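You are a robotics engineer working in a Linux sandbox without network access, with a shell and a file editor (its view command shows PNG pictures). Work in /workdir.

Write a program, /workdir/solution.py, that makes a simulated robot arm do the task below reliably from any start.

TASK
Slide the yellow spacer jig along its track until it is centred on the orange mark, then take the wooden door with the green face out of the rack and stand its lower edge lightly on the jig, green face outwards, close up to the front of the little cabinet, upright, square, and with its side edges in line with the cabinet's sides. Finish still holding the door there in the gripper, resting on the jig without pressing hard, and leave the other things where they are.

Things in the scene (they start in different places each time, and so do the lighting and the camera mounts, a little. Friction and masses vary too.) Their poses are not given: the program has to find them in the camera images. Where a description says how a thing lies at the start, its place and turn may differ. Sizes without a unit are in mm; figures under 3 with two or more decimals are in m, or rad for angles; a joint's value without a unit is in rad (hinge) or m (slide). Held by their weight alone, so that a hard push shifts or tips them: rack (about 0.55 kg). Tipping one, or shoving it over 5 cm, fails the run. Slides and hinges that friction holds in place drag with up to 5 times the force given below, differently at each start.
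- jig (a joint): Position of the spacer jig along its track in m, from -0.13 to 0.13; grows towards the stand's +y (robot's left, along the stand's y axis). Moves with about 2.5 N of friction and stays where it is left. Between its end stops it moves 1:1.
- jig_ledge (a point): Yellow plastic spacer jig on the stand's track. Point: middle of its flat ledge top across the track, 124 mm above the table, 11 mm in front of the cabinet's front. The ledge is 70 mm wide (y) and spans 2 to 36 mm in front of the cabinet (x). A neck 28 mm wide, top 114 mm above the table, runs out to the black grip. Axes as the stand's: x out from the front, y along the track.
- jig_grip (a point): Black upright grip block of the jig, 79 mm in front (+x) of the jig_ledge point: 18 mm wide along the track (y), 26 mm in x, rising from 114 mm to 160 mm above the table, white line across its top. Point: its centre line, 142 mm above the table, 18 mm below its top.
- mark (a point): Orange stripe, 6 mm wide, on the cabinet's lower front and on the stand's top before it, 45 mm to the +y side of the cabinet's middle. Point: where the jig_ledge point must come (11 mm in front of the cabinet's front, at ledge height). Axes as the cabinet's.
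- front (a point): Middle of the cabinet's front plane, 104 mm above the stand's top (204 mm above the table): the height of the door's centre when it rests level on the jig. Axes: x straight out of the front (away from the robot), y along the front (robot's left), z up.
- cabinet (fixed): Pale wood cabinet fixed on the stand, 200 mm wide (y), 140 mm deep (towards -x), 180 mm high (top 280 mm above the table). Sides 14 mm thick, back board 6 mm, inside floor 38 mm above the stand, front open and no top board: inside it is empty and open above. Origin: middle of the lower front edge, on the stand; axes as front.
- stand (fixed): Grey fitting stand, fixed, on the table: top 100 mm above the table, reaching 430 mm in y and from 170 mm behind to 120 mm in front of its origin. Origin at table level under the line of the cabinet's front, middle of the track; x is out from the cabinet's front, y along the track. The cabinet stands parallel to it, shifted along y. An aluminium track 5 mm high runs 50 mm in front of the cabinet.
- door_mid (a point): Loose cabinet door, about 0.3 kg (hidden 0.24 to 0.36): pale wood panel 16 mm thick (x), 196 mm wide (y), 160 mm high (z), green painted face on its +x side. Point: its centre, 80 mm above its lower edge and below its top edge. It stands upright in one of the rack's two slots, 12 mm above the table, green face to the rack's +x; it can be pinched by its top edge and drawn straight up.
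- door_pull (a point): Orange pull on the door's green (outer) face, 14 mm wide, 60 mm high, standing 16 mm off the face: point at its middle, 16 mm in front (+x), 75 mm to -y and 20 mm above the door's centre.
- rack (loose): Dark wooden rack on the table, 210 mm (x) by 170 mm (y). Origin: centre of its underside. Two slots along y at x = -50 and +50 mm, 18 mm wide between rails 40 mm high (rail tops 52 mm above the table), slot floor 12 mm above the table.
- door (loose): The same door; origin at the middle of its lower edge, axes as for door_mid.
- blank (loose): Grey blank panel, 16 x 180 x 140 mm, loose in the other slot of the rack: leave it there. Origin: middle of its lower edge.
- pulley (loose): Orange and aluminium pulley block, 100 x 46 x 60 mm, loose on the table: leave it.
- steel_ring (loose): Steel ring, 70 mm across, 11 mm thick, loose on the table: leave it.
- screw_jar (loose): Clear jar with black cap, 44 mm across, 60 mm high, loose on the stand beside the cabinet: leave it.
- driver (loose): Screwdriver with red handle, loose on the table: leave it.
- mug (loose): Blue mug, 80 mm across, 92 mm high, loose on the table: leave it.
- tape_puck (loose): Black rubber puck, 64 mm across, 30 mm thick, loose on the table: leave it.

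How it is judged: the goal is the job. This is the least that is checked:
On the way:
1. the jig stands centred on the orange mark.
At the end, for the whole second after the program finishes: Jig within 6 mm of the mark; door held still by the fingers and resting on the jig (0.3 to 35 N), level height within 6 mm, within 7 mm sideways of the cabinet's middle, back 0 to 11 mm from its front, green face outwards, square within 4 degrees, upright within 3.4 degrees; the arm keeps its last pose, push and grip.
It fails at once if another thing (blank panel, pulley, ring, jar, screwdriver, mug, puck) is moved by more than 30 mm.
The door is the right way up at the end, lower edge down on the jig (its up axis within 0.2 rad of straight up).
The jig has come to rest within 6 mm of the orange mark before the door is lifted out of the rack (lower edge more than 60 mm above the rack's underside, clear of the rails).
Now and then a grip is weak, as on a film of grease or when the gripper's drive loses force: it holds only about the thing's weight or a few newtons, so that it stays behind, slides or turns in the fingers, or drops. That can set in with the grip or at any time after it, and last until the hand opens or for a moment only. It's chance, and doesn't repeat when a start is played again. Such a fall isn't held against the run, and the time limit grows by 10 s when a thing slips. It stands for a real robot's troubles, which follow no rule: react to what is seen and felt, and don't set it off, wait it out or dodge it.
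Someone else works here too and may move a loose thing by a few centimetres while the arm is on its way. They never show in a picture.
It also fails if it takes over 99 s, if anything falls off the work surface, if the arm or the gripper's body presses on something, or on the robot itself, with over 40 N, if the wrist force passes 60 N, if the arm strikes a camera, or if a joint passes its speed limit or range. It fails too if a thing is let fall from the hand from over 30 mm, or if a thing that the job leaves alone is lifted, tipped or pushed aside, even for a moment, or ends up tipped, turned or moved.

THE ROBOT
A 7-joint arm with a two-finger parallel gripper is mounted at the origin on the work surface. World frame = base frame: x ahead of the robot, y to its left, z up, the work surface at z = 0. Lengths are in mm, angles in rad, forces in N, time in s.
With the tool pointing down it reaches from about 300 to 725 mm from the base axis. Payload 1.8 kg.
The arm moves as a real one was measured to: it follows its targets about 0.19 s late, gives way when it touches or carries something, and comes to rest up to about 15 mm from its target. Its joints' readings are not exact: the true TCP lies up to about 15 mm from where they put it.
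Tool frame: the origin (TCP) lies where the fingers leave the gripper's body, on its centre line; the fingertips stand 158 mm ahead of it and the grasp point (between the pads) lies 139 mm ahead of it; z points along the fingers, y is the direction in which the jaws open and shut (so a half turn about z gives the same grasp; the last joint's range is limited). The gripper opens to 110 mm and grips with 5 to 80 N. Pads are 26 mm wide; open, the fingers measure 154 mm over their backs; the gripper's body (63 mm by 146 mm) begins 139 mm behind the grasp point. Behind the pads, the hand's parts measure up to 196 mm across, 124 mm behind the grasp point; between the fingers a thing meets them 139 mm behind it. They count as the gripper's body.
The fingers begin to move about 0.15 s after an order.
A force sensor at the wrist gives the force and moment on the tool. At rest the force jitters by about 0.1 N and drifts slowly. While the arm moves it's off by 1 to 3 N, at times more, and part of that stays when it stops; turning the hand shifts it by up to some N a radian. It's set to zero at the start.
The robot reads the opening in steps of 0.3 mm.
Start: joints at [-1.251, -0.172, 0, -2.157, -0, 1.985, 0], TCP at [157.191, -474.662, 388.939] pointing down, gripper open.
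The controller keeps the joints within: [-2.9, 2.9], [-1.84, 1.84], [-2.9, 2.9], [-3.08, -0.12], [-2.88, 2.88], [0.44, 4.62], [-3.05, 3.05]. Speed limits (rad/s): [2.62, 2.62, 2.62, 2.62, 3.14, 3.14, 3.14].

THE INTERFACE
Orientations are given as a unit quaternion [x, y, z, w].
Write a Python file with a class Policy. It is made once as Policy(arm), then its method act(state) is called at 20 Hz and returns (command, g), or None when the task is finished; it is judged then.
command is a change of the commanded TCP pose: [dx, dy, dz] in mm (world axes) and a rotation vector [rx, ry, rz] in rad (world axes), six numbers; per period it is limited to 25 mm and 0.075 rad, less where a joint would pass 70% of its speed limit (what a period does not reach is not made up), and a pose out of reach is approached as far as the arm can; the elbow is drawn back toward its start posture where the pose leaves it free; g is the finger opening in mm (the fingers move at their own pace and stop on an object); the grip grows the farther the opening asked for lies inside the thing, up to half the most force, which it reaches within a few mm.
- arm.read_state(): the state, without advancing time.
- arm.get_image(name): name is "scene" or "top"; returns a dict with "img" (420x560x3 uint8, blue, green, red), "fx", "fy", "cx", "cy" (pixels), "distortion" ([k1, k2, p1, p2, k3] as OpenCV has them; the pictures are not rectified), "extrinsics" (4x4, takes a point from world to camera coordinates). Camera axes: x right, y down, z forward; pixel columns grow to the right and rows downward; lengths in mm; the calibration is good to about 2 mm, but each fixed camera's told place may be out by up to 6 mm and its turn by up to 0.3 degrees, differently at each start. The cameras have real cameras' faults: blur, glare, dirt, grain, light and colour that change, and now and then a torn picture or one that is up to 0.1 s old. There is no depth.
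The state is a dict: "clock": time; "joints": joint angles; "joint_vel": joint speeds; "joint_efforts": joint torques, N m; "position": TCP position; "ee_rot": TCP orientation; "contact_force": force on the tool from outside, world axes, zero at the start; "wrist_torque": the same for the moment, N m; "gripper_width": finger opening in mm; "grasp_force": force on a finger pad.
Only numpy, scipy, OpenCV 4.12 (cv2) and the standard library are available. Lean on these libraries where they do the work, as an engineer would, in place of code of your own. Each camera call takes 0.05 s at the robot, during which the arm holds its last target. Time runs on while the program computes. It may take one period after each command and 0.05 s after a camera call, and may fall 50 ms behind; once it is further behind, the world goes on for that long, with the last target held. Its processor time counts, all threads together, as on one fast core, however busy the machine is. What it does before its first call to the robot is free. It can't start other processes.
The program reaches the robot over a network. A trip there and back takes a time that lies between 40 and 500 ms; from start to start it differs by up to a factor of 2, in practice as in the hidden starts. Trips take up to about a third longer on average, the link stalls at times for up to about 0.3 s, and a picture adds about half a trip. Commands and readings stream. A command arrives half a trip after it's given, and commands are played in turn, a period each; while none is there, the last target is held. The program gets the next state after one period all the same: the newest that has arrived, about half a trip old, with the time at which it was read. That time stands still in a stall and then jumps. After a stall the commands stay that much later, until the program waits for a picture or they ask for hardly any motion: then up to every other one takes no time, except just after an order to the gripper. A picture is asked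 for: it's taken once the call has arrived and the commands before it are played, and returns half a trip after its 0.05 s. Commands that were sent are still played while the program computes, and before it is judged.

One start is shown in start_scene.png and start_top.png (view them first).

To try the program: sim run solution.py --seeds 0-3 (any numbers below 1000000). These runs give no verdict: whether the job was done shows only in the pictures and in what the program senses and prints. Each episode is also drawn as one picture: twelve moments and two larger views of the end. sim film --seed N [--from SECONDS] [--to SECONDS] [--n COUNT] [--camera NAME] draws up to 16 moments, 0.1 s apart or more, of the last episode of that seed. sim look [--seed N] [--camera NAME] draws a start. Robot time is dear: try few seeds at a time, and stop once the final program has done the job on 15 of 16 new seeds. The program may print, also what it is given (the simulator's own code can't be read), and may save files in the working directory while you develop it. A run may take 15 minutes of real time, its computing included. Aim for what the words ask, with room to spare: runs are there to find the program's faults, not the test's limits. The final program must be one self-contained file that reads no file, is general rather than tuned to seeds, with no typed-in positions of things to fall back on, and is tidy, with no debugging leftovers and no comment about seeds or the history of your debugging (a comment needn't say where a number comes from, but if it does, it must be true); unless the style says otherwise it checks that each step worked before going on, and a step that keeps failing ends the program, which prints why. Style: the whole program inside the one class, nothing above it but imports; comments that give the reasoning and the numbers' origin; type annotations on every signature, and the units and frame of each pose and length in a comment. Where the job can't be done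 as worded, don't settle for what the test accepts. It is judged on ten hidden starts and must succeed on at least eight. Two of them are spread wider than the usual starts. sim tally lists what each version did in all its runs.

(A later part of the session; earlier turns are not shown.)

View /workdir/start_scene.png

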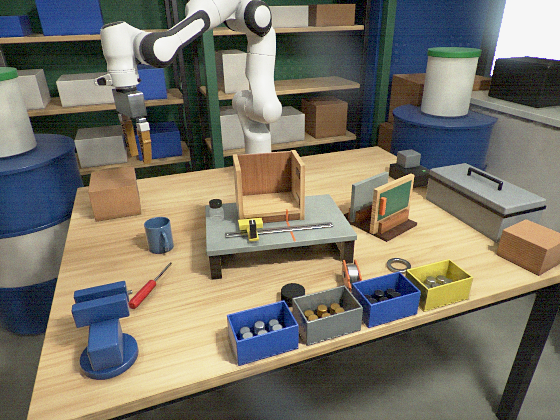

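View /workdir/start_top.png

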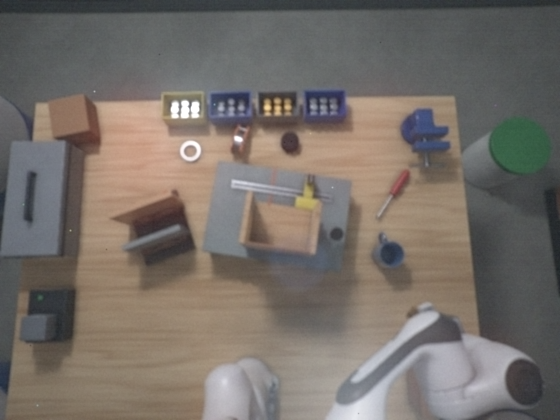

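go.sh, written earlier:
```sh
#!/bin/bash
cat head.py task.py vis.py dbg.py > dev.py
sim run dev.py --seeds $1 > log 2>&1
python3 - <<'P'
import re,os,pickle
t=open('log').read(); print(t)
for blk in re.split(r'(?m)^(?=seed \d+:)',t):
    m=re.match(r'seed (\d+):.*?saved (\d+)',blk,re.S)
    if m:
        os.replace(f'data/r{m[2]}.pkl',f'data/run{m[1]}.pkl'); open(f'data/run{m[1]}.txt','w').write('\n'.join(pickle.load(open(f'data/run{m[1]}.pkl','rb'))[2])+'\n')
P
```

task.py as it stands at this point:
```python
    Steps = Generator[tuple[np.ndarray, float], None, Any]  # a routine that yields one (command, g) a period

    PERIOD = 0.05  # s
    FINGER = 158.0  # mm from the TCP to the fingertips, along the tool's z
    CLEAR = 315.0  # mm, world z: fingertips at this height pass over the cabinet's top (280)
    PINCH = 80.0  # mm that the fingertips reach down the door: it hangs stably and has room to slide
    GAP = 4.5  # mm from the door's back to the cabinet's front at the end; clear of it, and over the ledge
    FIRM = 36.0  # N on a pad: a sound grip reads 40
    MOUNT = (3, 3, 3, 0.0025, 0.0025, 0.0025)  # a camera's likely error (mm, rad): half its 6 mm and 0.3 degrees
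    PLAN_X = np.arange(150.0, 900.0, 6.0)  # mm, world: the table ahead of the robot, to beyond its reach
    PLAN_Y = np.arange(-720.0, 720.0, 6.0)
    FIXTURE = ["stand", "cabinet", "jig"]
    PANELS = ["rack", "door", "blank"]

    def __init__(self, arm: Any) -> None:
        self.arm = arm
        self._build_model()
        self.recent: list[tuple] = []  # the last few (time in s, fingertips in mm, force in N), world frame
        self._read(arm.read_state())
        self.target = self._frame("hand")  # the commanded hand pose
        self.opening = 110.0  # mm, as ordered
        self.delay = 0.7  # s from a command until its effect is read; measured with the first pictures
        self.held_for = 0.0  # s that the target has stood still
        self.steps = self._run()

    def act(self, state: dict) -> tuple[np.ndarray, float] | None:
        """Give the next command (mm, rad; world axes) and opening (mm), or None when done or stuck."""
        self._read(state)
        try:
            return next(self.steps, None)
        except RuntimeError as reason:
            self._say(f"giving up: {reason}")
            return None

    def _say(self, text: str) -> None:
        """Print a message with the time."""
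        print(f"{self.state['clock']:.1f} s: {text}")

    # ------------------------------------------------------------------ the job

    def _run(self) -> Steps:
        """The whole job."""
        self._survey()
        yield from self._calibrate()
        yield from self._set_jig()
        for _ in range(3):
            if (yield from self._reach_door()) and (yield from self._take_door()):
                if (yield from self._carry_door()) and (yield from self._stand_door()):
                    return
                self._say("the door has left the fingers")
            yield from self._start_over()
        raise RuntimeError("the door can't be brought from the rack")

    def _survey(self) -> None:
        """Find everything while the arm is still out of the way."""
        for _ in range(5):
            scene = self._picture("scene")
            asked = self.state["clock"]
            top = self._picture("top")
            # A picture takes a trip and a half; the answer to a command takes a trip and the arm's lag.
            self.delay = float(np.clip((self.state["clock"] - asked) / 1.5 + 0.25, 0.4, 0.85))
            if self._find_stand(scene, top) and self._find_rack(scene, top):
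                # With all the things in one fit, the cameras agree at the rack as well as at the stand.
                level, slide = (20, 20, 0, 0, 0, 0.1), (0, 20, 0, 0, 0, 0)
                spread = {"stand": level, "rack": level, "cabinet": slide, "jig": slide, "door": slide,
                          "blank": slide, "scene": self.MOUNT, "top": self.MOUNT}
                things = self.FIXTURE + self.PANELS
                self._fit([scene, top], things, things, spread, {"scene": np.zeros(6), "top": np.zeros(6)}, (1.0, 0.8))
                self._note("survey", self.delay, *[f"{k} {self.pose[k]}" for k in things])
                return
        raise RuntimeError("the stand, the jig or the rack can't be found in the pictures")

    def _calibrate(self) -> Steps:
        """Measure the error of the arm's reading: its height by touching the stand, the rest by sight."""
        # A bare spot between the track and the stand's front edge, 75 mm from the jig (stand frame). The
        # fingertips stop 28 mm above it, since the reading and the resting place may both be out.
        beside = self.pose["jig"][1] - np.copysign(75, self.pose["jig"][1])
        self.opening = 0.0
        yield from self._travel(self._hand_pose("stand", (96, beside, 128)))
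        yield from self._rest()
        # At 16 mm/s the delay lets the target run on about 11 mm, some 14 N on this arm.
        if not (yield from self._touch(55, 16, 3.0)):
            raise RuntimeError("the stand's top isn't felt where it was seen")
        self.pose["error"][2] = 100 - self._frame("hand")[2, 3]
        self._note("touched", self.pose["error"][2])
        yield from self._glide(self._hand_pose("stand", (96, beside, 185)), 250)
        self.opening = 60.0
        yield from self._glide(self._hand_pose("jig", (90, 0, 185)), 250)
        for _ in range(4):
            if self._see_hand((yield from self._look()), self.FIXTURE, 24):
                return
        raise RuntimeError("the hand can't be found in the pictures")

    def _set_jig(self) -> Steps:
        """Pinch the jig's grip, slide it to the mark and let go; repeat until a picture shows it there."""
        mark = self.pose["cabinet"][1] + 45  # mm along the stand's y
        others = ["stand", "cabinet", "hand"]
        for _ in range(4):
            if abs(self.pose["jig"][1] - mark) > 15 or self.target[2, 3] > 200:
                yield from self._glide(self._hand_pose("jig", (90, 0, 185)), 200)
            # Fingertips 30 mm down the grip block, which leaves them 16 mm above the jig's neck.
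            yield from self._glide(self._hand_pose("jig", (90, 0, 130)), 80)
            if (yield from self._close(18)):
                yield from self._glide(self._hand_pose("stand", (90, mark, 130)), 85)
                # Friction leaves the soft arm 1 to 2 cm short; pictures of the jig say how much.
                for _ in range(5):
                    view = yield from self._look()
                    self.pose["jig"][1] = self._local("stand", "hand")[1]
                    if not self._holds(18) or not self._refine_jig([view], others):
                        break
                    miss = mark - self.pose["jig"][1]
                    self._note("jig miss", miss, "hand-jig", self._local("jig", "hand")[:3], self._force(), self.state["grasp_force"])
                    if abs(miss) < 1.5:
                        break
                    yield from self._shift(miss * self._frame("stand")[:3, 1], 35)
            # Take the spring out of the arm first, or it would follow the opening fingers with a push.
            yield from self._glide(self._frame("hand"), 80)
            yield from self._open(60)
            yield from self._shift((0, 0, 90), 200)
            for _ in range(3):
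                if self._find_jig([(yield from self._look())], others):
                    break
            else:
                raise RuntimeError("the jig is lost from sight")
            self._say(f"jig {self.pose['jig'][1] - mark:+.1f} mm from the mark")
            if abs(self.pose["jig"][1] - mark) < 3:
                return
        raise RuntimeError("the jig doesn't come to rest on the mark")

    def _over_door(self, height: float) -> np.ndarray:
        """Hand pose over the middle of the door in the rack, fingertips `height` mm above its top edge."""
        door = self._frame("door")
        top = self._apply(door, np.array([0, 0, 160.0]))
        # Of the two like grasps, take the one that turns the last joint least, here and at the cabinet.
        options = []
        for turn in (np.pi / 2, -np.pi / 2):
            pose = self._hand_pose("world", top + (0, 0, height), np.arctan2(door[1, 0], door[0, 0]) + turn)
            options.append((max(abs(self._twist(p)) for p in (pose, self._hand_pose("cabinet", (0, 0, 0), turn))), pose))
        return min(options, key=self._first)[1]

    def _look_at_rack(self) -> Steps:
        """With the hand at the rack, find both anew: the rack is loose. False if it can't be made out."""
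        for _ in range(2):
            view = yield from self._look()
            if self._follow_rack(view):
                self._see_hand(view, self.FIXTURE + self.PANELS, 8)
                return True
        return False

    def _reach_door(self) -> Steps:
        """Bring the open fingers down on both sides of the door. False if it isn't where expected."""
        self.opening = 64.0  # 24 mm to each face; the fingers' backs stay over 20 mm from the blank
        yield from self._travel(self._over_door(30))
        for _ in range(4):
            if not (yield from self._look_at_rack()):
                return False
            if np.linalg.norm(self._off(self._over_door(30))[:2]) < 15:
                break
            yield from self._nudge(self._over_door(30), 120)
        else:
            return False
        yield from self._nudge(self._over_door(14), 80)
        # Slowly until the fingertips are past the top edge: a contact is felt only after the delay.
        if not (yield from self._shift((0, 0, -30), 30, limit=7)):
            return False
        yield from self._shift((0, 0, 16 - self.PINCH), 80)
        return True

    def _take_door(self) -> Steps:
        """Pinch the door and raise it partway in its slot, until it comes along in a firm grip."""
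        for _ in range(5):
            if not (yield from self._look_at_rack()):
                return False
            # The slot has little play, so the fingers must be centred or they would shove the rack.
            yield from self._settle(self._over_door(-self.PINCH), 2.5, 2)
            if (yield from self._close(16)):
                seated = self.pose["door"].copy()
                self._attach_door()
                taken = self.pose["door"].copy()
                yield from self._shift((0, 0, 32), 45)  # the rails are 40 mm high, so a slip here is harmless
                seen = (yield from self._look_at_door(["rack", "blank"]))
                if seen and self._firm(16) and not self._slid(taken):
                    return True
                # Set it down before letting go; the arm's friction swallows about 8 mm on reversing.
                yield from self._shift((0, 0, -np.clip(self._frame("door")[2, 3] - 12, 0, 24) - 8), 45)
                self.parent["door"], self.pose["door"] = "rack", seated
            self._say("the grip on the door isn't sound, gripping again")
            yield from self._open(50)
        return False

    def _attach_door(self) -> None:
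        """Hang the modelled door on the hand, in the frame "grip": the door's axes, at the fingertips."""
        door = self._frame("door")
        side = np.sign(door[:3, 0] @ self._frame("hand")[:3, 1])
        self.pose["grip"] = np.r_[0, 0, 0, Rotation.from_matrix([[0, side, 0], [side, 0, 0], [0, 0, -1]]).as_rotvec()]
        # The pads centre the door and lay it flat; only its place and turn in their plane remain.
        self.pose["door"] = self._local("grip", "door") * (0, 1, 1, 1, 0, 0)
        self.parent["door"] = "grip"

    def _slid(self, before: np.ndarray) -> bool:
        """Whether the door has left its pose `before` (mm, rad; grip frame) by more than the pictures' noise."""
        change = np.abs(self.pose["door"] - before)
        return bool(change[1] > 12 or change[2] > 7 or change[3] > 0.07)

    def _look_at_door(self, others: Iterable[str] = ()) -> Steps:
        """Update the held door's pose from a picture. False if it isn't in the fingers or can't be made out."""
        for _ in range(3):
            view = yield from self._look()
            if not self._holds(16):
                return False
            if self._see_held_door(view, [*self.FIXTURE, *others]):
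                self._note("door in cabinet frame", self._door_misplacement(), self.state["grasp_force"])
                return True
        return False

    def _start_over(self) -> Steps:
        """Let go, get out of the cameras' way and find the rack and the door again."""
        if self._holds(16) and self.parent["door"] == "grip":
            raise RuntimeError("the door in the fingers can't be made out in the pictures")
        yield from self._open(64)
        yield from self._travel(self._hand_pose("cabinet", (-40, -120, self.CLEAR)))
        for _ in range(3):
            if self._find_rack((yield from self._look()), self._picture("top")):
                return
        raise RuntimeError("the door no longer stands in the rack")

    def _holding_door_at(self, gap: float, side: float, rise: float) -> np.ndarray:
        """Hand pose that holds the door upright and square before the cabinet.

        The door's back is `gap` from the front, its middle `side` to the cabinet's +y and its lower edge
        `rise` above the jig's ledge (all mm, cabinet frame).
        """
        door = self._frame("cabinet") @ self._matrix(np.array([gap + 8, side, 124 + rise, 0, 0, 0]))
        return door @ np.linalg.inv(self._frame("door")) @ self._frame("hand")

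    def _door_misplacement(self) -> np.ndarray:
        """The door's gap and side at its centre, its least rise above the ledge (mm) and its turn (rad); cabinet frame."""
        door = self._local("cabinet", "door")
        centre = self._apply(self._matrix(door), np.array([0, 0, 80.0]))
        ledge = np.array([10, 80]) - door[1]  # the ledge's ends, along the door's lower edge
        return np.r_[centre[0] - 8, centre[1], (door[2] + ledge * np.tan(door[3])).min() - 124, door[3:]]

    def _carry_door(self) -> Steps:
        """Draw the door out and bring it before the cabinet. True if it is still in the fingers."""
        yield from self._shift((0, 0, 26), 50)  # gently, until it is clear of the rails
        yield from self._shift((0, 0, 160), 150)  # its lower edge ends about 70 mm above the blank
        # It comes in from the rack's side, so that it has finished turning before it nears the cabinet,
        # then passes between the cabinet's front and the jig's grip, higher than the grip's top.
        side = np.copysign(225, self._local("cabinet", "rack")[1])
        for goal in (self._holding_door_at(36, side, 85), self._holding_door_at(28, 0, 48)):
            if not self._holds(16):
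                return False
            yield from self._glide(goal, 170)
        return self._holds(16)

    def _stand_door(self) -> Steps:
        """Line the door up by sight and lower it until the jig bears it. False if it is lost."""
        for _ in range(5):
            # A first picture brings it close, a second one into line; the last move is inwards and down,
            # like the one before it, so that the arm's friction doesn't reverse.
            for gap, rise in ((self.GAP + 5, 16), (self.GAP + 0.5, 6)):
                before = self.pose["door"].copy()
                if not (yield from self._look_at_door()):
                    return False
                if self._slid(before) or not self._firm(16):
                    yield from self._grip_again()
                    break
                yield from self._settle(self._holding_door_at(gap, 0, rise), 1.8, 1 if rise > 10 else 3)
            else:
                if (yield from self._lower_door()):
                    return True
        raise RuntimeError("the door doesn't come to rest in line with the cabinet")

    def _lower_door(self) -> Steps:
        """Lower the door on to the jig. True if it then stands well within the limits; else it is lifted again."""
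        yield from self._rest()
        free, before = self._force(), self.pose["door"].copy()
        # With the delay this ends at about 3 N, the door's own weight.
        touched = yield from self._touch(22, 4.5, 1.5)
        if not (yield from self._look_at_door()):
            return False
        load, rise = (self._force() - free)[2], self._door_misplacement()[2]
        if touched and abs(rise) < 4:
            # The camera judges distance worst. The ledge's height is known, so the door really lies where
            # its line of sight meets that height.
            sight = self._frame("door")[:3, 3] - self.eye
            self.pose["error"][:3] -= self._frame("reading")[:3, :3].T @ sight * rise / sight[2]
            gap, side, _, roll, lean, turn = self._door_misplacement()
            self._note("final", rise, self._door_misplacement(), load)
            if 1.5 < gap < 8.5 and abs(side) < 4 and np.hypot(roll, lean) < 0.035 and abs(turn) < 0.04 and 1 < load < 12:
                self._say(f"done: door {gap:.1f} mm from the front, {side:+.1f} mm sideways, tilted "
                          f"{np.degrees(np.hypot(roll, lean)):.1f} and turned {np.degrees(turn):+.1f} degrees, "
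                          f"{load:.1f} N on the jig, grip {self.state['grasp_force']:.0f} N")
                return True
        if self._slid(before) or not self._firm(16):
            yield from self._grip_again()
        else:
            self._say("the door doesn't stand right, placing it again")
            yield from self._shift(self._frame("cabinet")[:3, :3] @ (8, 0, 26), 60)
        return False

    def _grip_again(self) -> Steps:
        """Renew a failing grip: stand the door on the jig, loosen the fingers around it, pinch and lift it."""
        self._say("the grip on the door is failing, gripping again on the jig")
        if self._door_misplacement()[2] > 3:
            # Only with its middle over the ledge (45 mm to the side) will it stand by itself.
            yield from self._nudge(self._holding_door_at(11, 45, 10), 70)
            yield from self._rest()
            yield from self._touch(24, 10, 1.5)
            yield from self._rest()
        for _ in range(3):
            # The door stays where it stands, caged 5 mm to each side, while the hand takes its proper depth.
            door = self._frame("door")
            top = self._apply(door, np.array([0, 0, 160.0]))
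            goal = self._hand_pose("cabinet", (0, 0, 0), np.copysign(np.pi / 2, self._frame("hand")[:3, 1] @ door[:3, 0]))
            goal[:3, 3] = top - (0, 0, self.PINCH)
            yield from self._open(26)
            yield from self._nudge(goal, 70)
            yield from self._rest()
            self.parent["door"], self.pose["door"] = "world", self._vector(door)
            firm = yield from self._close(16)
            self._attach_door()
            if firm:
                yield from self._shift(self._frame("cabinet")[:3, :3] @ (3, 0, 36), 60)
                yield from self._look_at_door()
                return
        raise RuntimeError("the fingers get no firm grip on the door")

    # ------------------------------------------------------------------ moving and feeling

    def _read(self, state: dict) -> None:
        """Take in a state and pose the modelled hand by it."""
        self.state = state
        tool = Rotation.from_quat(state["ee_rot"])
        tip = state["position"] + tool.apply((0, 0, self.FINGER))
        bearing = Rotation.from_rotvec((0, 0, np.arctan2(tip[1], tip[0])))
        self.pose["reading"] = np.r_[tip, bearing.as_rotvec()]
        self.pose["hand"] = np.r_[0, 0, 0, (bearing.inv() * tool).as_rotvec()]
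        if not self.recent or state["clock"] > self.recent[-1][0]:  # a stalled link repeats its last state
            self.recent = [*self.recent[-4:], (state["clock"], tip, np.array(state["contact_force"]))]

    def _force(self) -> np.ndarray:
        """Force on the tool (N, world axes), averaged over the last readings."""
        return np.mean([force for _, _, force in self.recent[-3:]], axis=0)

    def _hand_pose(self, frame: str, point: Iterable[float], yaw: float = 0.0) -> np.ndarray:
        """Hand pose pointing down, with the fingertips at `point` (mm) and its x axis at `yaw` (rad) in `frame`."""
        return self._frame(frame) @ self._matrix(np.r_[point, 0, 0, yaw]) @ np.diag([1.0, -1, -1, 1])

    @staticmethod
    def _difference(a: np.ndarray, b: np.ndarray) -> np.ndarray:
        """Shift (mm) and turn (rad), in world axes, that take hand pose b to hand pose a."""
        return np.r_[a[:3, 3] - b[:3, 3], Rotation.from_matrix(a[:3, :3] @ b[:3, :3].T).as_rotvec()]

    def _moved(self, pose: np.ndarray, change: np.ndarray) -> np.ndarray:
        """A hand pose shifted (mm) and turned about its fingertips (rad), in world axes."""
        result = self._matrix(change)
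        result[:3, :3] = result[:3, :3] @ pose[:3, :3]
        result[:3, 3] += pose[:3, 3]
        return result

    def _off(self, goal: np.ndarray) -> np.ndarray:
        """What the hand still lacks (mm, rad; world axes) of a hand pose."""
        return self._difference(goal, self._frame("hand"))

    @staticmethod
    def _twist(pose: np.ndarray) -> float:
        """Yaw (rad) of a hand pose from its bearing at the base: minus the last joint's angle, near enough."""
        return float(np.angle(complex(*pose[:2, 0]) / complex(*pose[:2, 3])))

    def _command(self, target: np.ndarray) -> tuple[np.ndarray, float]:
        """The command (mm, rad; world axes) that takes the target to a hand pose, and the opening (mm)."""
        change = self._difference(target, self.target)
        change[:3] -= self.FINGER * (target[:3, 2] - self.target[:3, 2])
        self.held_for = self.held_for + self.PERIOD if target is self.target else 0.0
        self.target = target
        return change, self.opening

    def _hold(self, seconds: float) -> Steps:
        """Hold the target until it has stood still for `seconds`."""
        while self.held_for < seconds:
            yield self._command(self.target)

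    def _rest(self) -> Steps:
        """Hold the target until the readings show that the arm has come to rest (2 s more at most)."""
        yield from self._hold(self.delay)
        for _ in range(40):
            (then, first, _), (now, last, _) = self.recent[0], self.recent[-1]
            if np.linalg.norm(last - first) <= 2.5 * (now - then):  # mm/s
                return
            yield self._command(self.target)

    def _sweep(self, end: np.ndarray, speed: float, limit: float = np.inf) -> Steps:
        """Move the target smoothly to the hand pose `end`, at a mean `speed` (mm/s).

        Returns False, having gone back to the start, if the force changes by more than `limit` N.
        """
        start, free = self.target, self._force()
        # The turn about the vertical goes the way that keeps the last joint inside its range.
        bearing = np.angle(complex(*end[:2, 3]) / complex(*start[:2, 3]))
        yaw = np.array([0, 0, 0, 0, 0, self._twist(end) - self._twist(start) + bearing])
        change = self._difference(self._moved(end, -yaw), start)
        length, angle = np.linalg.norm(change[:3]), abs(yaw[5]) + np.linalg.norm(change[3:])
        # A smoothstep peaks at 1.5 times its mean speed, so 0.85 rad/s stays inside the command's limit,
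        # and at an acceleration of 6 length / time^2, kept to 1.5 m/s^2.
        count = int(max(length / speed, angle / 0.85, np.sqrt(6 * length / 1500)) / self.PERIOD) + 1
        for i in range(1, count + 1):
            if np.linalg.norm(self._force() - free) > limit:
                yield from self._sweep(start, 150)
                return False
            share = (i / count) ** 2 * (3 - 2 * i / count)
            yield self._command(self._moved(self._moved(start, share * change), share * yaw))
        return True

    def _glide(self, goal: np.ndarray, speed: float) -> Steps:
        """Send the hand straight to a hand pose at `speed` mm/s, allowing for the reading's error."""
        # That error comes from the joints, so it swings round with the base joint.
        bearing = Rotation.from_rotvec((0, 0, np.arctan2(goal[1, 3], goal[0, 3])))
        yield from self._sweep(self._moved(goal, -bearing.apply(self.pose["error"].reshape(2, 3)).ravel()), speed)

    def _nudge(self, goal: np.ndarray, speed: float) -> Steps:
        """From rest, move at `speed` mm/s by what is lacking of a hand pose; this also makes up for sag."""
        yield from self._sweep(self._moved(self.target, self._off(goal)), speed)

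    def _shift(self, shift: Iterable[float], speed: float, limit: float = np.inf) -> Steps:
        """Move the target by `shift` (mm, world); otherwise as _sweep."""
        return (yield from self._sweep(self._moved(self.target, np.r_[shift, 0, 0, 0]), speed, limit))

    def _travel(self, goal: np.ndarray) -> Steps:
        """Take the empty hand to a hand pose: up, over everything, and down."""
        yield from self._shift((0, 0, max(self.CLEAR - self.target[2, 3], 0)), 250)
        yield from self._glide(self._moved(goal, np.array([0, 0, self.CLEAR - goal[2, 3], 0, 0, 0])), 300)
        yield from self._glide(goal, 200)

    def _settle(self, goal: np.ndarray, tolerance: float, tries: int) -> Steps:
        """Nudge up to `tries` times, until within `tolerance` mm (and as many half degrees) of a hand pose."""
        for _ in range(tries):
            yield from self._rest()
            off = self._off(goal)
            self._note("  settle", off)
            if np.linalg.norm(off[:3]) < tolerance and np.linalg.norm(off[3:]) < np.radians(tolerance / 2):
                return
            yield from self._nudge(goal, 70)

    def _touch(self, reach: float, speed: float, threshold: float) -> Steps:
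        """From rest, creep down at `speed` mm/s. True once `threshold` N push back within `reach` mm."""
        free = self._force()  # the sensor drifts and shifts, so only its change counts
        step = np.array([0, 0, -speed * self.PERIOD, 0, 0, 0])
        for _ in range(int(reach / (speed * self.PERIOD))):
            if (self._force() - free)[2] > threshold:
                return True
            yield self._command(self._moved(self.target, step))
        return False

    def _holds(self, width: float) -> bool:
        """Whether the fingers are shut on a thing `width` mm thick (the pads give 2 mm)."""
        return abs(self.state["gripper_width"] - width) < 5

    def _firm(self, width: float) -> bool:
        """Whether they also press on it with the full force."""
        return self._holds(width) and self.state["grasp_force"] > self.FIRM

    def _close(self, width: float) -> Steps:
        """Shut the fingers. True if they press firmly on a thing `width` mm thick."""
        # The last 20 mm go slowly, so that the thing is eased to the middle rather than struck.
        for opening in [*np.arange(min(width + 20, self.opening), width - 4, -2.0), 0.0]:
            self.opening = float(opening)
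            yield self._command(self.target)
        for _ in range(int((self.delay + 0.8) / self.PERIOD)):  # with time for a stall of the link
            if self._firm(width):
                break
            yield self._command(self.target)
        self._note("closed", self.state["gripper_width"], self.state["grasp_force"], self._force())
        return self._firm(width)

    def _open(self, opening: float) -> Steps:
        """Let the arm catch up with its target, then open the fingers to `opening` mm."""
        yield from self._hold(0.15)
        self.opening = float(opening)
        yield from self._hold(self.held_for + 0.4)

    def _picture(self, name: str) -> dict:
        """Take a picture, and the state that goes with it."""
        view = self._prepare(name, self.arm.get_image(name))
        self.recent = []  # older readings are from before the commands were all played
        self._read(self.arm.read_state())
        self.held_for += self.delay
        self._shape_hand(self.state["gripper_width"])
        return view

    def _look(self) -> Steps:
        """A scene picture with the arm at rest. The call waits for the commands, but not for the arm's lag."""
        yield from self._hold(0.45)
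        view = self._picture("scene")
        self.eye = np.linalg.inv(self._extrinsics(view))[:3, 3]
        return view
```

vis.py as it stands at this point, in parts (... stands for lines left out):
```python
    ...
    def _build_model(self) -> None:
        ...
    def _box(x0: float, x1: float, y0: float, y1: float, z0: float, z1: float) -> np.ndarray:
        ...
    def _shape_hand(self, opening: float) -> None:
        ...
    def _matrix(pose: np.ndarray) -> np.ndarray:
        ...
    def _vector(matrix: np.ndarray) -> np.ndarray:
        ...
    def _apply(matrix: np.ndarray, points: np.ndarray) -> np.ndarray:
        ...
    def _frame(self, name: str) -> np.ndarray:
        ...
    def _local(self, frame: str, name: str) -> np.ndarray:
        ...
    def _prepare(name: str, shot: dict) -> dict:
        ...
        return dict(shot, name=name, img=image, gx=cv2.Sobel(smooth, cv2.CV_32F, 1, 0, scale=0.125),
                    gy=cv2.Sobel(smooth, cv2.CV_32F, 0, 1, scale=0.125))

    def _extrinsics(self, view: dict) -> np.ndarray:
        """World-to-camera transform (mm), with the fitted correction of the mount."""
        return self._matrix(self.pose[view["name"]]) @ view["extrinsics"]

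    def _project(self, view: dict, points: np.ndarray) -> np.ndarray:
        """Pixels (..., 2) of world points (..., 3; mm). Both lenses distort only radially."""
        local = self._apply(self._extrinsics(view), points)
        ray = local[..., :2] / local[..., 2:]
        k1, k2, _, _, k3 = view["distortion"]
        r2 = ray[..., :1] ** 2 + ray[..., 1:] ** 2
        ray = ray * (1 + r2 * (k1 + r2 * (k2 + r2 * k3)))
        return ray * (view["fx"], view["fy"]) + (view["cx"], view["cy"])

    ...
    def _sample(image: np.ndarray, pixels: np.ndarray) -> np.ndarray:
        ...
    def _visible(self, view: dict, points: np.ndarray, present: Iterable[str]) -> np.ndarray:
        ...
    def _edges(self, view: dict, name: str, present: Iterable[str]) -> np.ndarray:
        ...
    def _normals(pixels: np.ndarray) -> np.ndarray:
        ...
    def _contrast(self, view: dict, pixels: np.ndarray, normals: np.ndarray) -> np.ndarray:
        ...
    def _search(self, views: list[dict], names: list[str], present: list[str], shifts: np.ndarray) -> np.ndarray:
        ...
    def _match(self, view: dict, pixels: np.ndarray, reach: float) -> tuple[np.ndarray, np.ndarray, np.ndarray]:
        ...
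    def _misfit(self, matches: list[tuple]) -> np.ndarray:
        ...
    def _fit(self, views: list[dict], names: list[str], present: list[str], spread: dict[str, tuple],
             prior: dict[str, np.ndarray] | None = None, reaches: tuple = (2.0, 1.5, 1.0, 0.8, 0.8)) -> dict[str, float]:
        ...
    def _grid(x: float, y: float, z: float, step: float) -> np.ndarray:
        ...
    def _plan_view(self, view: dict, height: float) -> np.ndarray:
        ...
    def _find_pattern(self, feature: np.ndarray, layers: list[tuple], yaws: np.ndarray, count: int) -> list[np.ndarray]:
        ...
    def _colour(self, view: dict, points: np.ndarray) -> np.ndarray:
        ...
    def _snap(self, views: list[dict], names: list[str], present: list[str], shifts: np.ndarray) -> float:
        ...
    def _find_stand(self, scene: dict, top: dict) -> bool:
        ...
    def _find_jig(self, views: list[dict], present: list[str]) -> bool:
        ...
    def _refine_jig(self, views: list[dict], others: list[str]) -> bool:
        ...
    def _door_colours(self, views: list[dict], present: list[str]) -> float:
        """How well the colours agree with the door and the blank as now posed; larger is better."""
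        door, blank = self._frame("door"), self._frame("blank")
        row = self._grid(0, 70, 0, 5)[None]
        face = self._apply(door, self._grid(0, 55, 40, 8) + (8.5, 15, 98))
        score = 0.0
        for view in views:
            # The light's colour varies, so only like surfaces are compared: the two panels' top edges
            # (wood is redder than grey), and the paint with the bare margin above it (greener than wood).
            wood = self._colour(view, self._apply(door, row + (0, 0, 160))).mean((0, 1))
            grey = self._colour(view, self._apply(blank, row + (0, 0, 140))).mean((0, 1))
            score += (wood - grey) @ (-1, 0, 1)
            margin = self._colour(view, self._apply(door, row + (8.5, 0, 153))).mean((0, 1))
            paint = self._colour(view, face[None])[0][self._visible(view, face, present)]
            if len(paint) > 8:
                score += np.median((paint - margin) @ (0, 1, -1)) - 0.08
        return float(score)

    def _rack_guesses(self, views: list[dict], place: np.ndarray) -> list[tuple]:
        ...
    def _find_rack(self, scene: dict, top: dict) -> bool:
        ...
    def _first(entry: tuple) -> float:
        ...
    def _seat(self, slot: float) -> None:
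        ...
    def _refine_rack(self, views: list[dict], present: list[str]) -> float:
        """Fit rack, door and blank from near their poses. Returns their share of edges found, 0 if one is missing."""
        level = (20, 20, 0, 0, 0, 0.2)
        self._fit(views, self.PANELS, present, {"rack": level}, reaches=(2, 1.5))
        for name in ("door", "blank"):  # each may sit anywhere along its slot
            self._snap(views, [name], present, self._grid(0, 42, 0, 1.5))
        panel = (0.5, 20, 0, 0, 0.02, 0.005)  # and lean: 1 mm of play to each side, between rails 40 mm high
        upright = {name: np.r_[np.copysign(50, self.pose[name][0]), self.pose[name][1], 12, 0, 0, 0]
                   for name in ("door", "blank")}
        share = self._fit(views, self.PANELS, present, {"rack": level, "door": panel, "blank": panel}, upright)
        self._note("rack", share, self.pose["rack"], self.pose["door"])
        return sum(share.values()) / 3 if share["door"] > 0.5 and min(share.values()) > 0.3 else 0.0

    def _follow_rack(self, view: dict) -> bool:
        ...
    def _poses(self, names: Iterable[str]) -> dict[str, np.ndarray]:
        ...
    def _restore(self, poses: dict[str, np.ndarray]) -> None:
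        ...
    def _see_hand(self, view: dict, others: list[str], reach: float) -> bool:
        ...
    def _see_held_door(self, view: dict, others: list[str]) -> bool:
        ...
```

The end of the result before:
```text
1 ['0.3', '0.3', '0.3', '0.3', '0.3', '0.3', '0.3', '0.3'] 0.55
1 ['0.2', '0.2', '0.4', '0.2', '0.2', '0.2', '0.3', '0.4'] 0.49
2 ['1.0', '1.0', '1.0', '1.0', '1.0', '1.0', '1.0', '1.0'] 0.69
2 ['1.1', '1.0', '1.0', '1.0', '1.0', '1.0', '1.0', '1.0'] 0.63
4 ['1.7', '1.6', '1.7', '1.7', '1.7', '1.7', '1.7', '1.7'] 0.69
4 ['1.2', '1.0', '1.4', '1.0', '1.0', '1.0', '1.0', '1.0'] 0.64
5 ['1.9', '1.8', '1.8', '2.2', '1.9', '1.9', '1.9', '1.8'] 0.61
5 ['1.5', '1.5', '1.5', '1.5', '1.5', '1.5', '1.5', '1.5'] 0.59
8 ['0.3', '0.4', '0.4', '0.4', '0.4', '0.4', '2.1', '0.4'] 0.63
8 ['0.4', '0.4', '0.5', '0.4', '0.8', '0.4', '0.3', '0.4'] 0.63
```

```bash
cd /workdir; python3 - <<'E'
def rep(s,a,b):
    assert a in s,a
    return s.replace(a,b)
s=open('task.py').read()
s=rep(s,'''            if abs(self.pose["jig"][1] - mark) > 15 or self.target[2, 3] > 200:
                yield from self._glide(self._hand_pose("jig", (90, 0, 185)), 200)
''','''            yield from self._glide(self._hand_pose("jig", (90, 0, 185)), 200)
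''')
s=rep(s,'''        top = self._apply(door, np.array([0, 0, 160.0]))
        # Of the two''','''        top = door[:3, 3] + (0, 0, 160)  # if it leans, the pinch will stand it up over its lower edge
        # Of the two''')
s=rep(s,'''        yield from self._hold(0.45)
        view = self._picture("scene")
        self.eye = np.linalg.inv(self._extrinsics(view))[:3, 3]
        return view
''','''        yield from self._hold(0.45)
        view = self._picture("scene")
        # A picture may be 0.1 s old: at 0.02 rad/s and arm's length, that is about 1 mm.
        if np.abs(self.state["joint_vel"]).max() > 0.02:
            self._note("moving", self.state["joint_vel"])
            yield from self._hold(self.held_for + 0.2)
            view = self._picture("scene")
        return view
''')
s=rep(s,"self.eye\n","self.eye\n")
s=rep(s,'''                self._note("survey"''','''                self.eye = self._eye(scene)
                self._note("survey"''')
s=rep(s,'''        self.steps = self._run()''','''        self.eye = np.zeros(3)  # the scene camera's place (mm, world); set by the survey
        self.steps = self._run()''')
s=rep(s,'''            door = self._frame("door")
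            top = self._apply(door, np.array([0, 0, 160.0]))
            goal''','''            door = self._frame("door")
            door[2, 3] -= self._door_misplacement()[2]  # however it has slid, it now stands on the ledge
            top = self._apply(door, np.array([0, 0, 160.0]))
            goal''')
open('task.py','w').write(s)
s=open('vis.py').read()
s=rep(s,'''        eye = np.linalg.inv(self._extrinsics(view))[:3, 3]
''','''        eye = self._eye(view)
''')
s=rep(s,'''    def _project(''','''    def _eye(self, view: dict) -> np.ndarray:
        """The camera's place (mm, world)."""
        return np.linalg.inv(self._extrinsics(view))[:3, 3]

    def _project(''')
s=rep(s,'''                score += np.median((paint - margin) @ (0, 1, -1)) - 0.08
''','''                # Paint shows 0.2 or more, bare wood 0 or less. A face seen nearly edge-on counts for little.
                sight = self._eye(view) - door[:3, 3]
                weight = np.clip(4 * door[:3, 0] @ sight / np.linalg.norm(sight), 0, 1)
                score += weight * (np.median((paint - margin) @ (0, 1, -1)) - 0.08)
''')
s=rep(s,"panel = (0.5, 20, 0, 0, 0.02, 0.005)","panel = (0.5, 20, 0, 0, 0.01, 0.005)")
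open('vis.py','w').write(s)
E
python3 off.py "range(12)" 2 | grep -E "^(col|==)" | sed 's/\(\.[0-9][0-9]\)[0-9]*/\1/g' | paste - -; ./go.sh 12-15; for s in 12 13 14 15; do echo == $s; grep -v -E "rack try|jig \{" data/run$s.txt; done
```

```text
colours [0.9, -0.47, -0.26, 0.65]	== 0 True True 0.28 0.42 
colours [-0.22, 0.74, 0.52, -0.07]	== 1 True True 0.16 0.42 
colours [-0.16, 0.72, 0.43, -0.16]	== 2 True True 0.15 0.42 
colours [0.82, -0.34, -0.23, 0.42]	== 3 True True 0.15 0.42 
colours [1.01, -0.47, -0.4, 0.74]	== 4 True True 0.15 0.41 
colours [-0.39, 0.6, 0.24, -0.21]	== 5 True True 0.15 0.4 
colours [-0.24, 0.8, 0.52, -0.16]	== 6 True True 0.16 0.43 
colours [1.37, -0.35, -0.38, 0.79]	== 7 True True 0.16 0.43 
colours [1.33, -0.75, -0.68, 0.81]	== 8 True True 0.16 0.45 
colours [-0.68, 0.81, 0.41, -0.43]	== 9 True True 0.16 0.43 
colours [-0.31, 0.72, 0.45, -0.16]	== 10 True True 0.16 0.43 
colours [-0.26, 1.03, 0.64, -0.08]	== 11 True True 0.16 1.09 
seed 12: ran (56.98 s, 1.02 s of it while the program computed)
  peaks (forces smoothed over 0.04 s; joint_speed as a share of its limit): {'wrist_N': 11.24, 'joint_speed': 0.28}
  printed:
    21.2 s: jig -0.5 mm from the mark
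    45.6 s: the door doesn't stand right, placing it again
    55.5 s: done: door 6.3 mm from the front, -0.0 mm sideways, tilted 0.3 and turned -0.0 degrees, 2.9 N on the jig, grip 40 N
    saved 89106
seed 13: ran (46.9 s, 1.85 s of it while the program computed)
  peaks (forces smoothed over 0.04 s; joint_speed as a share of its limit): {'wrist_N': 7.42, 'joint_speed': 0.38}
  printed:
    20.0 s: jig +0.2 mm from the mark
    45.4 s: done: door 3.5 mm from the front, +1.8 mm sideways, tilted 0.6 and turned +0.3 degrees, 2.6 N on the jig, grip 40 N
    saved 87408
seed 14: ran (53.09 s, 1.0 s of it while the program computed)
  peaks (forces smoothed over 0.04 s; joint_speed as a share of its limit): {'wrist_N': 8.9, 'joint_speed': 0.32}
  printed:
    25.3 s: jig +2.1 mm from the mark
    51.5 s: done: door 4.2 mm from the front, -1.8 mm sideways, tilted 0.2 and turned +0.2 degrees, 3.4 N on the jig, grip 40 N
    saved 81452
seed 15: ran (46.49 s, 0.98 s of it while the program computed)
  peaks (forces smoothed over 0.04 s; joint_speed as a share of its limit): {'wrist_N': 9.6, 'joint_speed': 0.26}
  printed:
    19.5 s: jig -0.3 mm from the mark
    45.0 s: done: door 3.9 mm from the front, -2.3 mm sideways, tilted 0.2 and turned +0.3 degrees, 2.7 N on the jig, grip 40 N
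    saved 95702
seed 12 drawn, picture: /workdir/pics/film_23_12.png
seed 13 drawn, picture: /workdir/pics/film_23_13.png
seed 14 drawn, picture: /workdir/pics/film_23_14.png
seed 15 drawn, picture: /workdir/pics/film_23_15.png
4 run

== 12
0.9 stand {'stand': 0.94, 'cabinet': 0.87}
0.9 colours [1.11, -0.37, -0.39, 0.72]
0.9 rack {'rack': 0.7, 'door': 0.8, 'blank': 0.89} [592.283 356.088   0.      0.      0.      0.257] [-49.904   3.33   12.      0.      0.004   0.001]
0.9 survey 0.62 stand [465.435 -44.817   0.      0.      0.     -0.147] cabinet [ 0.    26.546  0.     0.     0.     0.   ] jig [  0.    -74.514   0.      0.      0.      0.   ] rack [592.985 356.173   0.      0.      0.      0.256] door [-49.904   3.122  12.      0.      0.004   0.001] blank [ 49.988 -10.291  12.      0.     -0.001  -0.001]
9.4 touched -3.43
11.7 hand {'hand': 0.82} [-10.007   8.452  -3.431   0.002  -0.      0.001]
13.9 closed 16.05 40.0 [-0.08   1.22   0.388]
16.8 jig miss 22.71 hand-jig [ 86.889  -0.932 128.054] [ 1.044 -9.201 -0.686] 40.01
18.6 jig miss -0.95 hand-jig [ 86.873  -1.222 128.071] [-0.341 -8.562  0.394] 40.02
26.0 rack {'rack': 0.79, 'door': 0.78, 'blank': 0.92} [593.115 356.46    0.      0.      0.      0.259] [-49.972   2.846  12.      0.      0.003   0.   ]
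26.0 hand {'hand': 0.83} [-4.119 12.819 -3.431 -0.002  0.007  0.001]
29.4 rack {'rack': 0.77, 'door': 0.83, 'blank': 0.92} [592.797 356.602   0.      0.      0.      0.261] [-50.022   3.218  12.      0.      0.001  -0.   ]
29.4 hand {'hand': 0.78} [-5.051 14.289 -3.431 -0.001  0.005  0.001]
29.4   settle [ 1.73   3.404 -2.684  0.007  0.008 -0.001]
30.3   settle [ 2.812  2.108 -2.242 -0.001  0.003  0.   ]
31.7 closed 14.14 39.97 [ 1.392  0.324 -0.748]
33.6 held {'door': 0.8, 'hand': 0.8} [ -0.005  -0.603 -80.864  -0.022   0.001   0.   ] [-4.862 14.246 -3.413 -0.001  0.005  0.001]
33.6 door in cabinet frame [ 12.401 376.269 -89.103  -0.018  -0.003   0.406] 39.99
38.8 held {'door': 0.81, 'hand': 0.8} [ -0.007   1.87  -78.854  -0.01    0.002   0.   ] [-6.901 11.759 -3.342  0.003 -0.     0.002]
38.8 door in cabinet frame [25.576  1.598 43.954  0.02   0.025 -0.017] 39.97
38.8   settle [-16.066   0.733 -27.725  -0.024  -0.022   0.017]
40.5 held {'door': 0.86, 'hand': 0.86} [ -0.05    5.502 -80.192  -0.002   0.001   0.   ] [-9.098 11.393 -3.371  0.003  0.002  0.003]
40.5 door in cabinet frame [ 6.735  3.443 14.652  0.013  0.003  0.002] 39.97
40.5   settle [-2.231 -3.148 -8.504 -0.013 -0.001 -0.002]
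41.5   settle [ 0.243 -0.68   0.911 -0.003 -0.001 -0.003]
45.6 held {'door': 0.93, 'hand': 0.82} [ -0.026   5.109 -80.272   0.011   0.001   0.   ] [-10.437  11.073  -3.357   0.002   0.001   0.002]
45.6 door in cabinet frame [ 3.442 -4.582 -1.549  0.002 -0.007  0.003] 39.97
45.6 final -1.55 [ 6.696 -5.341  0.001  0.002 -0.007  0.003] 3.18
47.1 held {'door': 0.84, 'hand': 0.75} [ -0.036   4.481 -80.621   0.004   0.001   0.   ] [-7.352 10.084 -2.031  0.002  0.004  0.004]
47.1 door in cabinet frame [17.611 -5.681 15.047 -0.006 -0.027  0.003] 39.97
47.1   settle [-7.191  6.802  0.449  0.01   0.025 -0.003]
48.5 held {'door': 0.92, 'hand': 0.82} [ -0.041   4.172 -80.746  -0.001   0.001   0.   ] [-8.13  10.205 -2.188  0.003  0.003  0.003]
48.5 door in cabinet frame [ 8.324 -3.109 14.145 -0.014 -0.001  0.01 ] 39.97
48.5   settle [-2.874  3.557 -9.361  0.014 -0.001 -0.01 ]
49.6   settle [ 0.186  0.516 -5.919  0.002 -0.007 -0.003]
50.7   settle [ 4.165 -0.14  -0.679 -0.001 -0.015 -0.001]
55.5 held {'door': 0.92, 'hand': 0.85} [ -0.044   4.382 -80.681  -0.002   0.      0.   ] [-8.732 10.489 -2.428  0.002  0.002  0.003]
55.5 door in cabinet frame [ 4.041  0.49  -1.072  0.    -0.005 -0.   ] 39.97
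55.5 final -1.07 [ 6.296 -0.045  0.     0.    -0.005 -0.   ] 2.92
== 13
0.8 stand {'stand': 0.85, 'cabinet': 0.8}
0.8 colours [-0.44, 0.83, 0.45, -0.33]
0.8 rack {'rack': 0.8, 'door': 0.86, 'blank': 0.61} [479.897 306.957   0.      0.      0.      0.038] [50.064  8.795 12.     0.     0.003  0.001]
0.8 survey 0.58 stand [ 579.756 -159.215    0.       0.       0.      -0.09 ] cabinet [ 0.    30.686  0.     0.     0.     0.   ] jig [  0.    -45.471   0.      0.      0.      0.   ] rack [479.168 307.261   0.      0.      0.      0.037] door [50.064  8.89  12.     0.     0.003  0.001] blank [-49.991   7.108  12.      0.      0.002  -0.   ]
9.3 touched -4.18
11.6 hand {'hand': 0.76} [-6.509  6.668 -4.179  0.007 -0.001  0.001]
13.7 closed 16.05 39.98 [ 0.665 -3.365 -1.446]
16.3 jig miss 9.8 hand-jig [ 87.7    -2.871 127.354] [-1.755 -4.539  1.127] 40.01
17.6 jig miss 0.04 hand-jig [ 87.669  -3.076 127.345] [-1.854 -4.61   1.44 ] 40.01
24.7 moving [ 0.028 -0.001 -0.029 -0.    -0.002  0.    -0.002]
25.3 rack {'rack': 0.93, 'door': 0.89, 'blank': 0.65} [479.302 307.761   0.      0.      0.      0.041] [50.055  7.949 12.     0.     0.004  0.   ]
25.3 hand {'hand': 0.8} [-5.78  14.504 -4.179 -0.002  0.005  0.001]
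28.7 rack {'rack': 0.9, 'door': 0.84, 'blank': 0.61} [479.216 307.988   0.      0.      0.      0.04 ] [50.038  8.024 12.     0.     0.003  0.001]
28.7 hand {'hand': 0.77} [-5.857 13.898 -4.179  0.     0.002  0.   ]
28.7   settle [-0.695  5.105 -3.078  0.01   0.012 -0.005]
29.7   settle [ 2.012  1.303 -2.291 -0.001  0.003  0.   ]
31.0 closed 14.14 39.98 [ 2.504 -0.785 -0.067]
32.7 held {'door': 0.89, 'hand': 0.82} [ -0.015   1.622 -79.004  -0.011   0.002   0.   ] [-5.557 13.702 -4.244  0.001  0.005  0.001]
32.7 door in cabinet frame [-100.805  445.149  -91.57    -0.008    0.004    0.13 ] 39.99
38.3 moving [-0.03   0.     0.027  0.     0.     0.002  0.001]
39.0 held {'door': 0.73, 'hand': 0.75} [ -0.013   5.293 -79.057   0.001   0.001   0.   ] [-7.182  9.954 -4.157  0.005 -0.001  0.002]
39.0 door in cabinet frame [25.273 -2.787 38.352  0.007  0.021 -0.008] 39.98
39.0   settle [-15.398   4.174 -22.219  -0.008  -0.021   0.008]
40.5 held {'door': 0.9, 'hand': 0.78} [ -0.003   5.305 -79.761   0.003   0.002  -0.   ] [-8.754 10.008 -3.926  0.003  0.001 -0.   ]
40.5 door in cabinet frame [ 9.457  4.535 15.822  0.019  0.002 -0.007] 39.98
40.5   settle [-4.811 -4.128 -9.635 -0.019  0.     0.007]
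41.9   settle [-0.456 -1.611  0.259 -0.007  0.002 -0.001]
45.4 held {'door': 0.93, 'hand': 0.73} [ -0.01    6.037 -79.142   0.005   0.002  -0.   ] [-9.289  9.376 -3.923  0.003  0.002  0.   ]
45.4 door in cabinet frame [ 3.682  1.766  0.094  0.011 -0.001  0.006] 39.98
45.4 final 0.09 [ 3.514  1.808 -0.     0.011 -0.001  0.006] 2.61
== 14
1.2 stand {'stand': 0.79, 'cabinet': 0.78}
1.2 colours [1.13, -0.51, -0.15, 0.64]
1.2 rack {'rack': 0.82, 'door': 0.74, 'blank': 0.95} [510.842 228.625   0.      0.      0.     -0.486] [-50.067  10.962  12.      0.      0.001   0.001]
1.2 survey 0.69 stand [ 458.612 -224.776    0.       0.       0.       0.133] cabinet [0.    3.504 0.    0.    0.    0.   ] jig [  0.    -74.231   0.      0.      0.      0.   ] rack [510.062 228.723   0.      0.      0.     -0.487] door [-50.067  11.346  12.      0.      0.001   0.001] blank [50.039  1.3   12.     0.    -0.003 -0.   ]
9.7 touched -3.62
12.1 hand {'hand': 0.7} [-9.606  7.88  -3.621  0.006  0.004  0.001]
14.3 closed 16.05 40.36 [ 0.436  0.318 -0.411]
17.1 jig miss 6.59 hand-jig [ 88.634  -2.302 127.29 ] [-0.863 -2.71   0.202] 40.1
18.5 jig miss 2.85 hand-jig [ 88.647   0.694 127.278] [-0.936 -2.758  0.161] 40.09
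19.9 jig miss -2.85 hand-jig [ 88.644  -1.934 127.275] [-0.675 -2.708  0.559] 40.08
21.3 jig miss -3.18 hand-jig [ 88.6    -2.359 127.272] [-0.577 -1.493  0.683] 40.07
22.6 jig miss -1.51 hand-jig [ 88.559  -0.799 127.267] [-0.302 -0.103  0.873] 40.07
29.4 rack {'rack': 0.88, 'door': 0.89, 'blank': 0.9} [508.397 230.681   0.      0.      0.     -0.496] [-49.924  10.114  12.      0.      0.006   0.   ]
29.4 hand {'hand': 0.8} [-7.65  14.156 -3.621 -0.002  0.001  0.005]
32.8 rack {'rack': 0.85, 'door': 0.89, 'blank': 0.96} [508.362 230.71    0.      0.      0.     -0.494] [-49.961  10.269  12.      0.      0.003  -0.   ]
32.8 hand {'hand': 0.9} [-8.644 14.295 -3.621 -0.001  0.001 -0.   ]
32.8   settle [ 1.252  1.977 -3.244  0.     0.005  0.002]
34.0   settle [ 1.767  1.743 -1.951  0.002  0.004  0.001]
35.4 closed 14.14 40.24 [-0.15   0.345  0.512]
37.4 held {'door': 0.81, 'hand': 0.83} [  0.001   1.436 -82.22   -0.013   0.001   0.   ] [-8.912 13.742 -3.642 -0.     0.001  0.001]
37.4 door in cabinet frame [ 70.238 481.889 -90.718  -0.016  -0.003  -0.622] 40.0
43.3 moving [-0.036  0.     0.028  0.001 -0.     0.    -0.001]
44.1 held {'door': 0.93, 'hand': 0.79} [ -0.03    6.112 -79.437   0.025   0.003  -0.   ] [-8.338  8.705 -3.873  0.008  0.009 -0.001]
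44.1 door in cabinet frame [17.32  -0.409 42.566  0.045  0.029 -0.014] 39.98
44.1   settle [ -7.728  -0.648 -25.97   -0.04   -0.035   0.014]
45.9 held {'door': 0.88, 'hand': 0.71} [ -0.022   7.083 -79.843   0.027   0.003  -0.   ] [-8.531  7.77  -4.049  0.003  0.007 -0.001]
45.9 door in cabinet frame [18.57   1.231 15.405  0.025 -0.001 -0.008] 39.98
45.9   settle [-13.249  -3.017  -9.085  -0.025  -0.002   0.008]
47.3   settle [-0.222 -0.92   0.27  -0.003  0.    -0.001]
51.5 held {'door': 0.9, 'hand': 0.64} [ -0.007   8.628 -79.844   0.039   0.002  -0.001] [-9.148  6.611 -4.036  0.003  0.003 -0.001]
51.5 door in cabinet frame [ 1.991 -0.99  -1.224  0.002 -0.003  0.003] 39.98
51.5 final -1.22 [ 4.181 -1.767  0.002  0.002 -0.003  0.003] 3.42
== 15
0.8 stand {'stand': 0.9, 'cabinet': 0.77}
0.8 colours [1.2, -0.58, -0.36, 0.68]
0.8 rack {'rack': 0.72, 'door': 0.76, 'blank': 0.9} [631.978 329.668   0.      0.      0.     -0.2  ] [-50.006  -0.176  12.      0.      0.003  -0.   ]
0.8 survey 0.59 stand [ 461.879 -141.033    0.       0.       0.      -0.164] cabinet [  0.    -24.723   0.      0.      0.      0.   ] jig [  0.    -73.067   0.      0.      0.      0.   ] rack [631.82  329.776   0.      0.      0.     -0.2  ] door [-50.006  -0.056  12.      0.      0.003  -0.   ] blank [50.074 -0.813 12.     0.     0.003 -0.   ]
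9.3 touched -3.53
11.7 hand {'hand': 0.72} [-10.834   5.138  -3.532   0.007   0.002   0.001]
13.8 closed 16.05 40.0 [-0.762 -0.578 -0.921]
15.9 jig miss 7.06 hand-jig [ 87.673  -1.229 127.772] [-2.915 -2.737  1.423] 40.05
17.2 jig miss 0.07 hand-jig [ 87.681  -1.547 127.767] [-3.244 -3.298  1.483] 40.04
23.7 moving [ 0.034 -0.005 -0.039  0.     0.015  0.001 -0.008]
24.4 rack {'rack': 0.77, 'door': 0.82, 'blank': 0.98} [631.72  329.763   0.      0.      0.     -0.198] [-49.968   0.208  12.      0.      0.003  -0.   ]
24.4 hand {'hand': 0.72} [-7.316 12.938 -3.532 -0.     0.006  0.004]
27.6 rack {'rack': 0.75, 'door': 0.77, 'blank': 0.98} [631.711 329.819   0.      0.      0.     -0.198] [-49.981   0.347  12.      0.      0.002  -0.   ]
27.6 hand {'hand': 0.69} [-6.725 10.488 -3.532  0.001  0.004  0.001]
27.6   settle [ 1.222  3.933 -2.715 -0.001  0.002  0.002]
28.6   settle [ 2.75   1.399 -2.588 -0.001  0.002 -0.001]
29.9 closed 14.14 39.97 [-0.092 -1.524  0.175]
31.6 held {'door': 0.82, 'hand': 0.75} [  0.001   1.533 -79.313   0.002   0.001  -0.   ] [-5.918 10.596 -3.604  0.     0.002  0.   ]
31.6 door in cabinet frame [ 36.194 525.74  -98.315   0.012  -0.006  -0.038] 39.98
37.5 moving [-0.043  0.001  0.036 -0.001  0.001  0.     0.001]
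38.2 held {'door': 0.92, 'hand': 0.84} [ -0.041   5.623 -77.831   0.01    0.001  -0.   ] [-7.74   6.64  -3.47   0.006  0.004  0.001]
38.2 door in cabinet frame [22.674  2.807 45.495  0.022  0.025 -0.017] 39.97
38.2   settle [-13.329  -0.687 -29.224  -0.026  -0.021   0.017]
39.7 moving [-0.025 -0.001  0.024 -0.004  0.001  0.002 -0.004]
40.4 held {'door': 0.83, 'hand': 0.8} [ -0.002   4.482 -78.336   0.006   0.002   0.   ] [-8.626  6.042 -3.319  0.005  0.003  0.   ]
40.4 door in cabinet frame [11.299 -0.329 12.946  0.001  0.004 -0.002] 39.97
40.4   settle [-6.147  1.352 -6.937 -0.001 -0.004  0.002]
41.6   settle [ 0.046  0.532  0.068  0.002 -0.001 -0.001]
45.0 held {'door': 0.95, 'hand': 0.75} [ -0.023   6.594 -78.403   0.017   0.001  -0.   ] [-9.154  5.351 -3.389  0.003  0.003  0.   ]
45.0 door in cabinet frame [ 3.119 -2.197 -0.391 -0.003 -0.002  0.005] 39.97
45.0 final -0.39 [ 3.934 -2.29  -0.    -0.003 -0.002  0.005] 2.72
```

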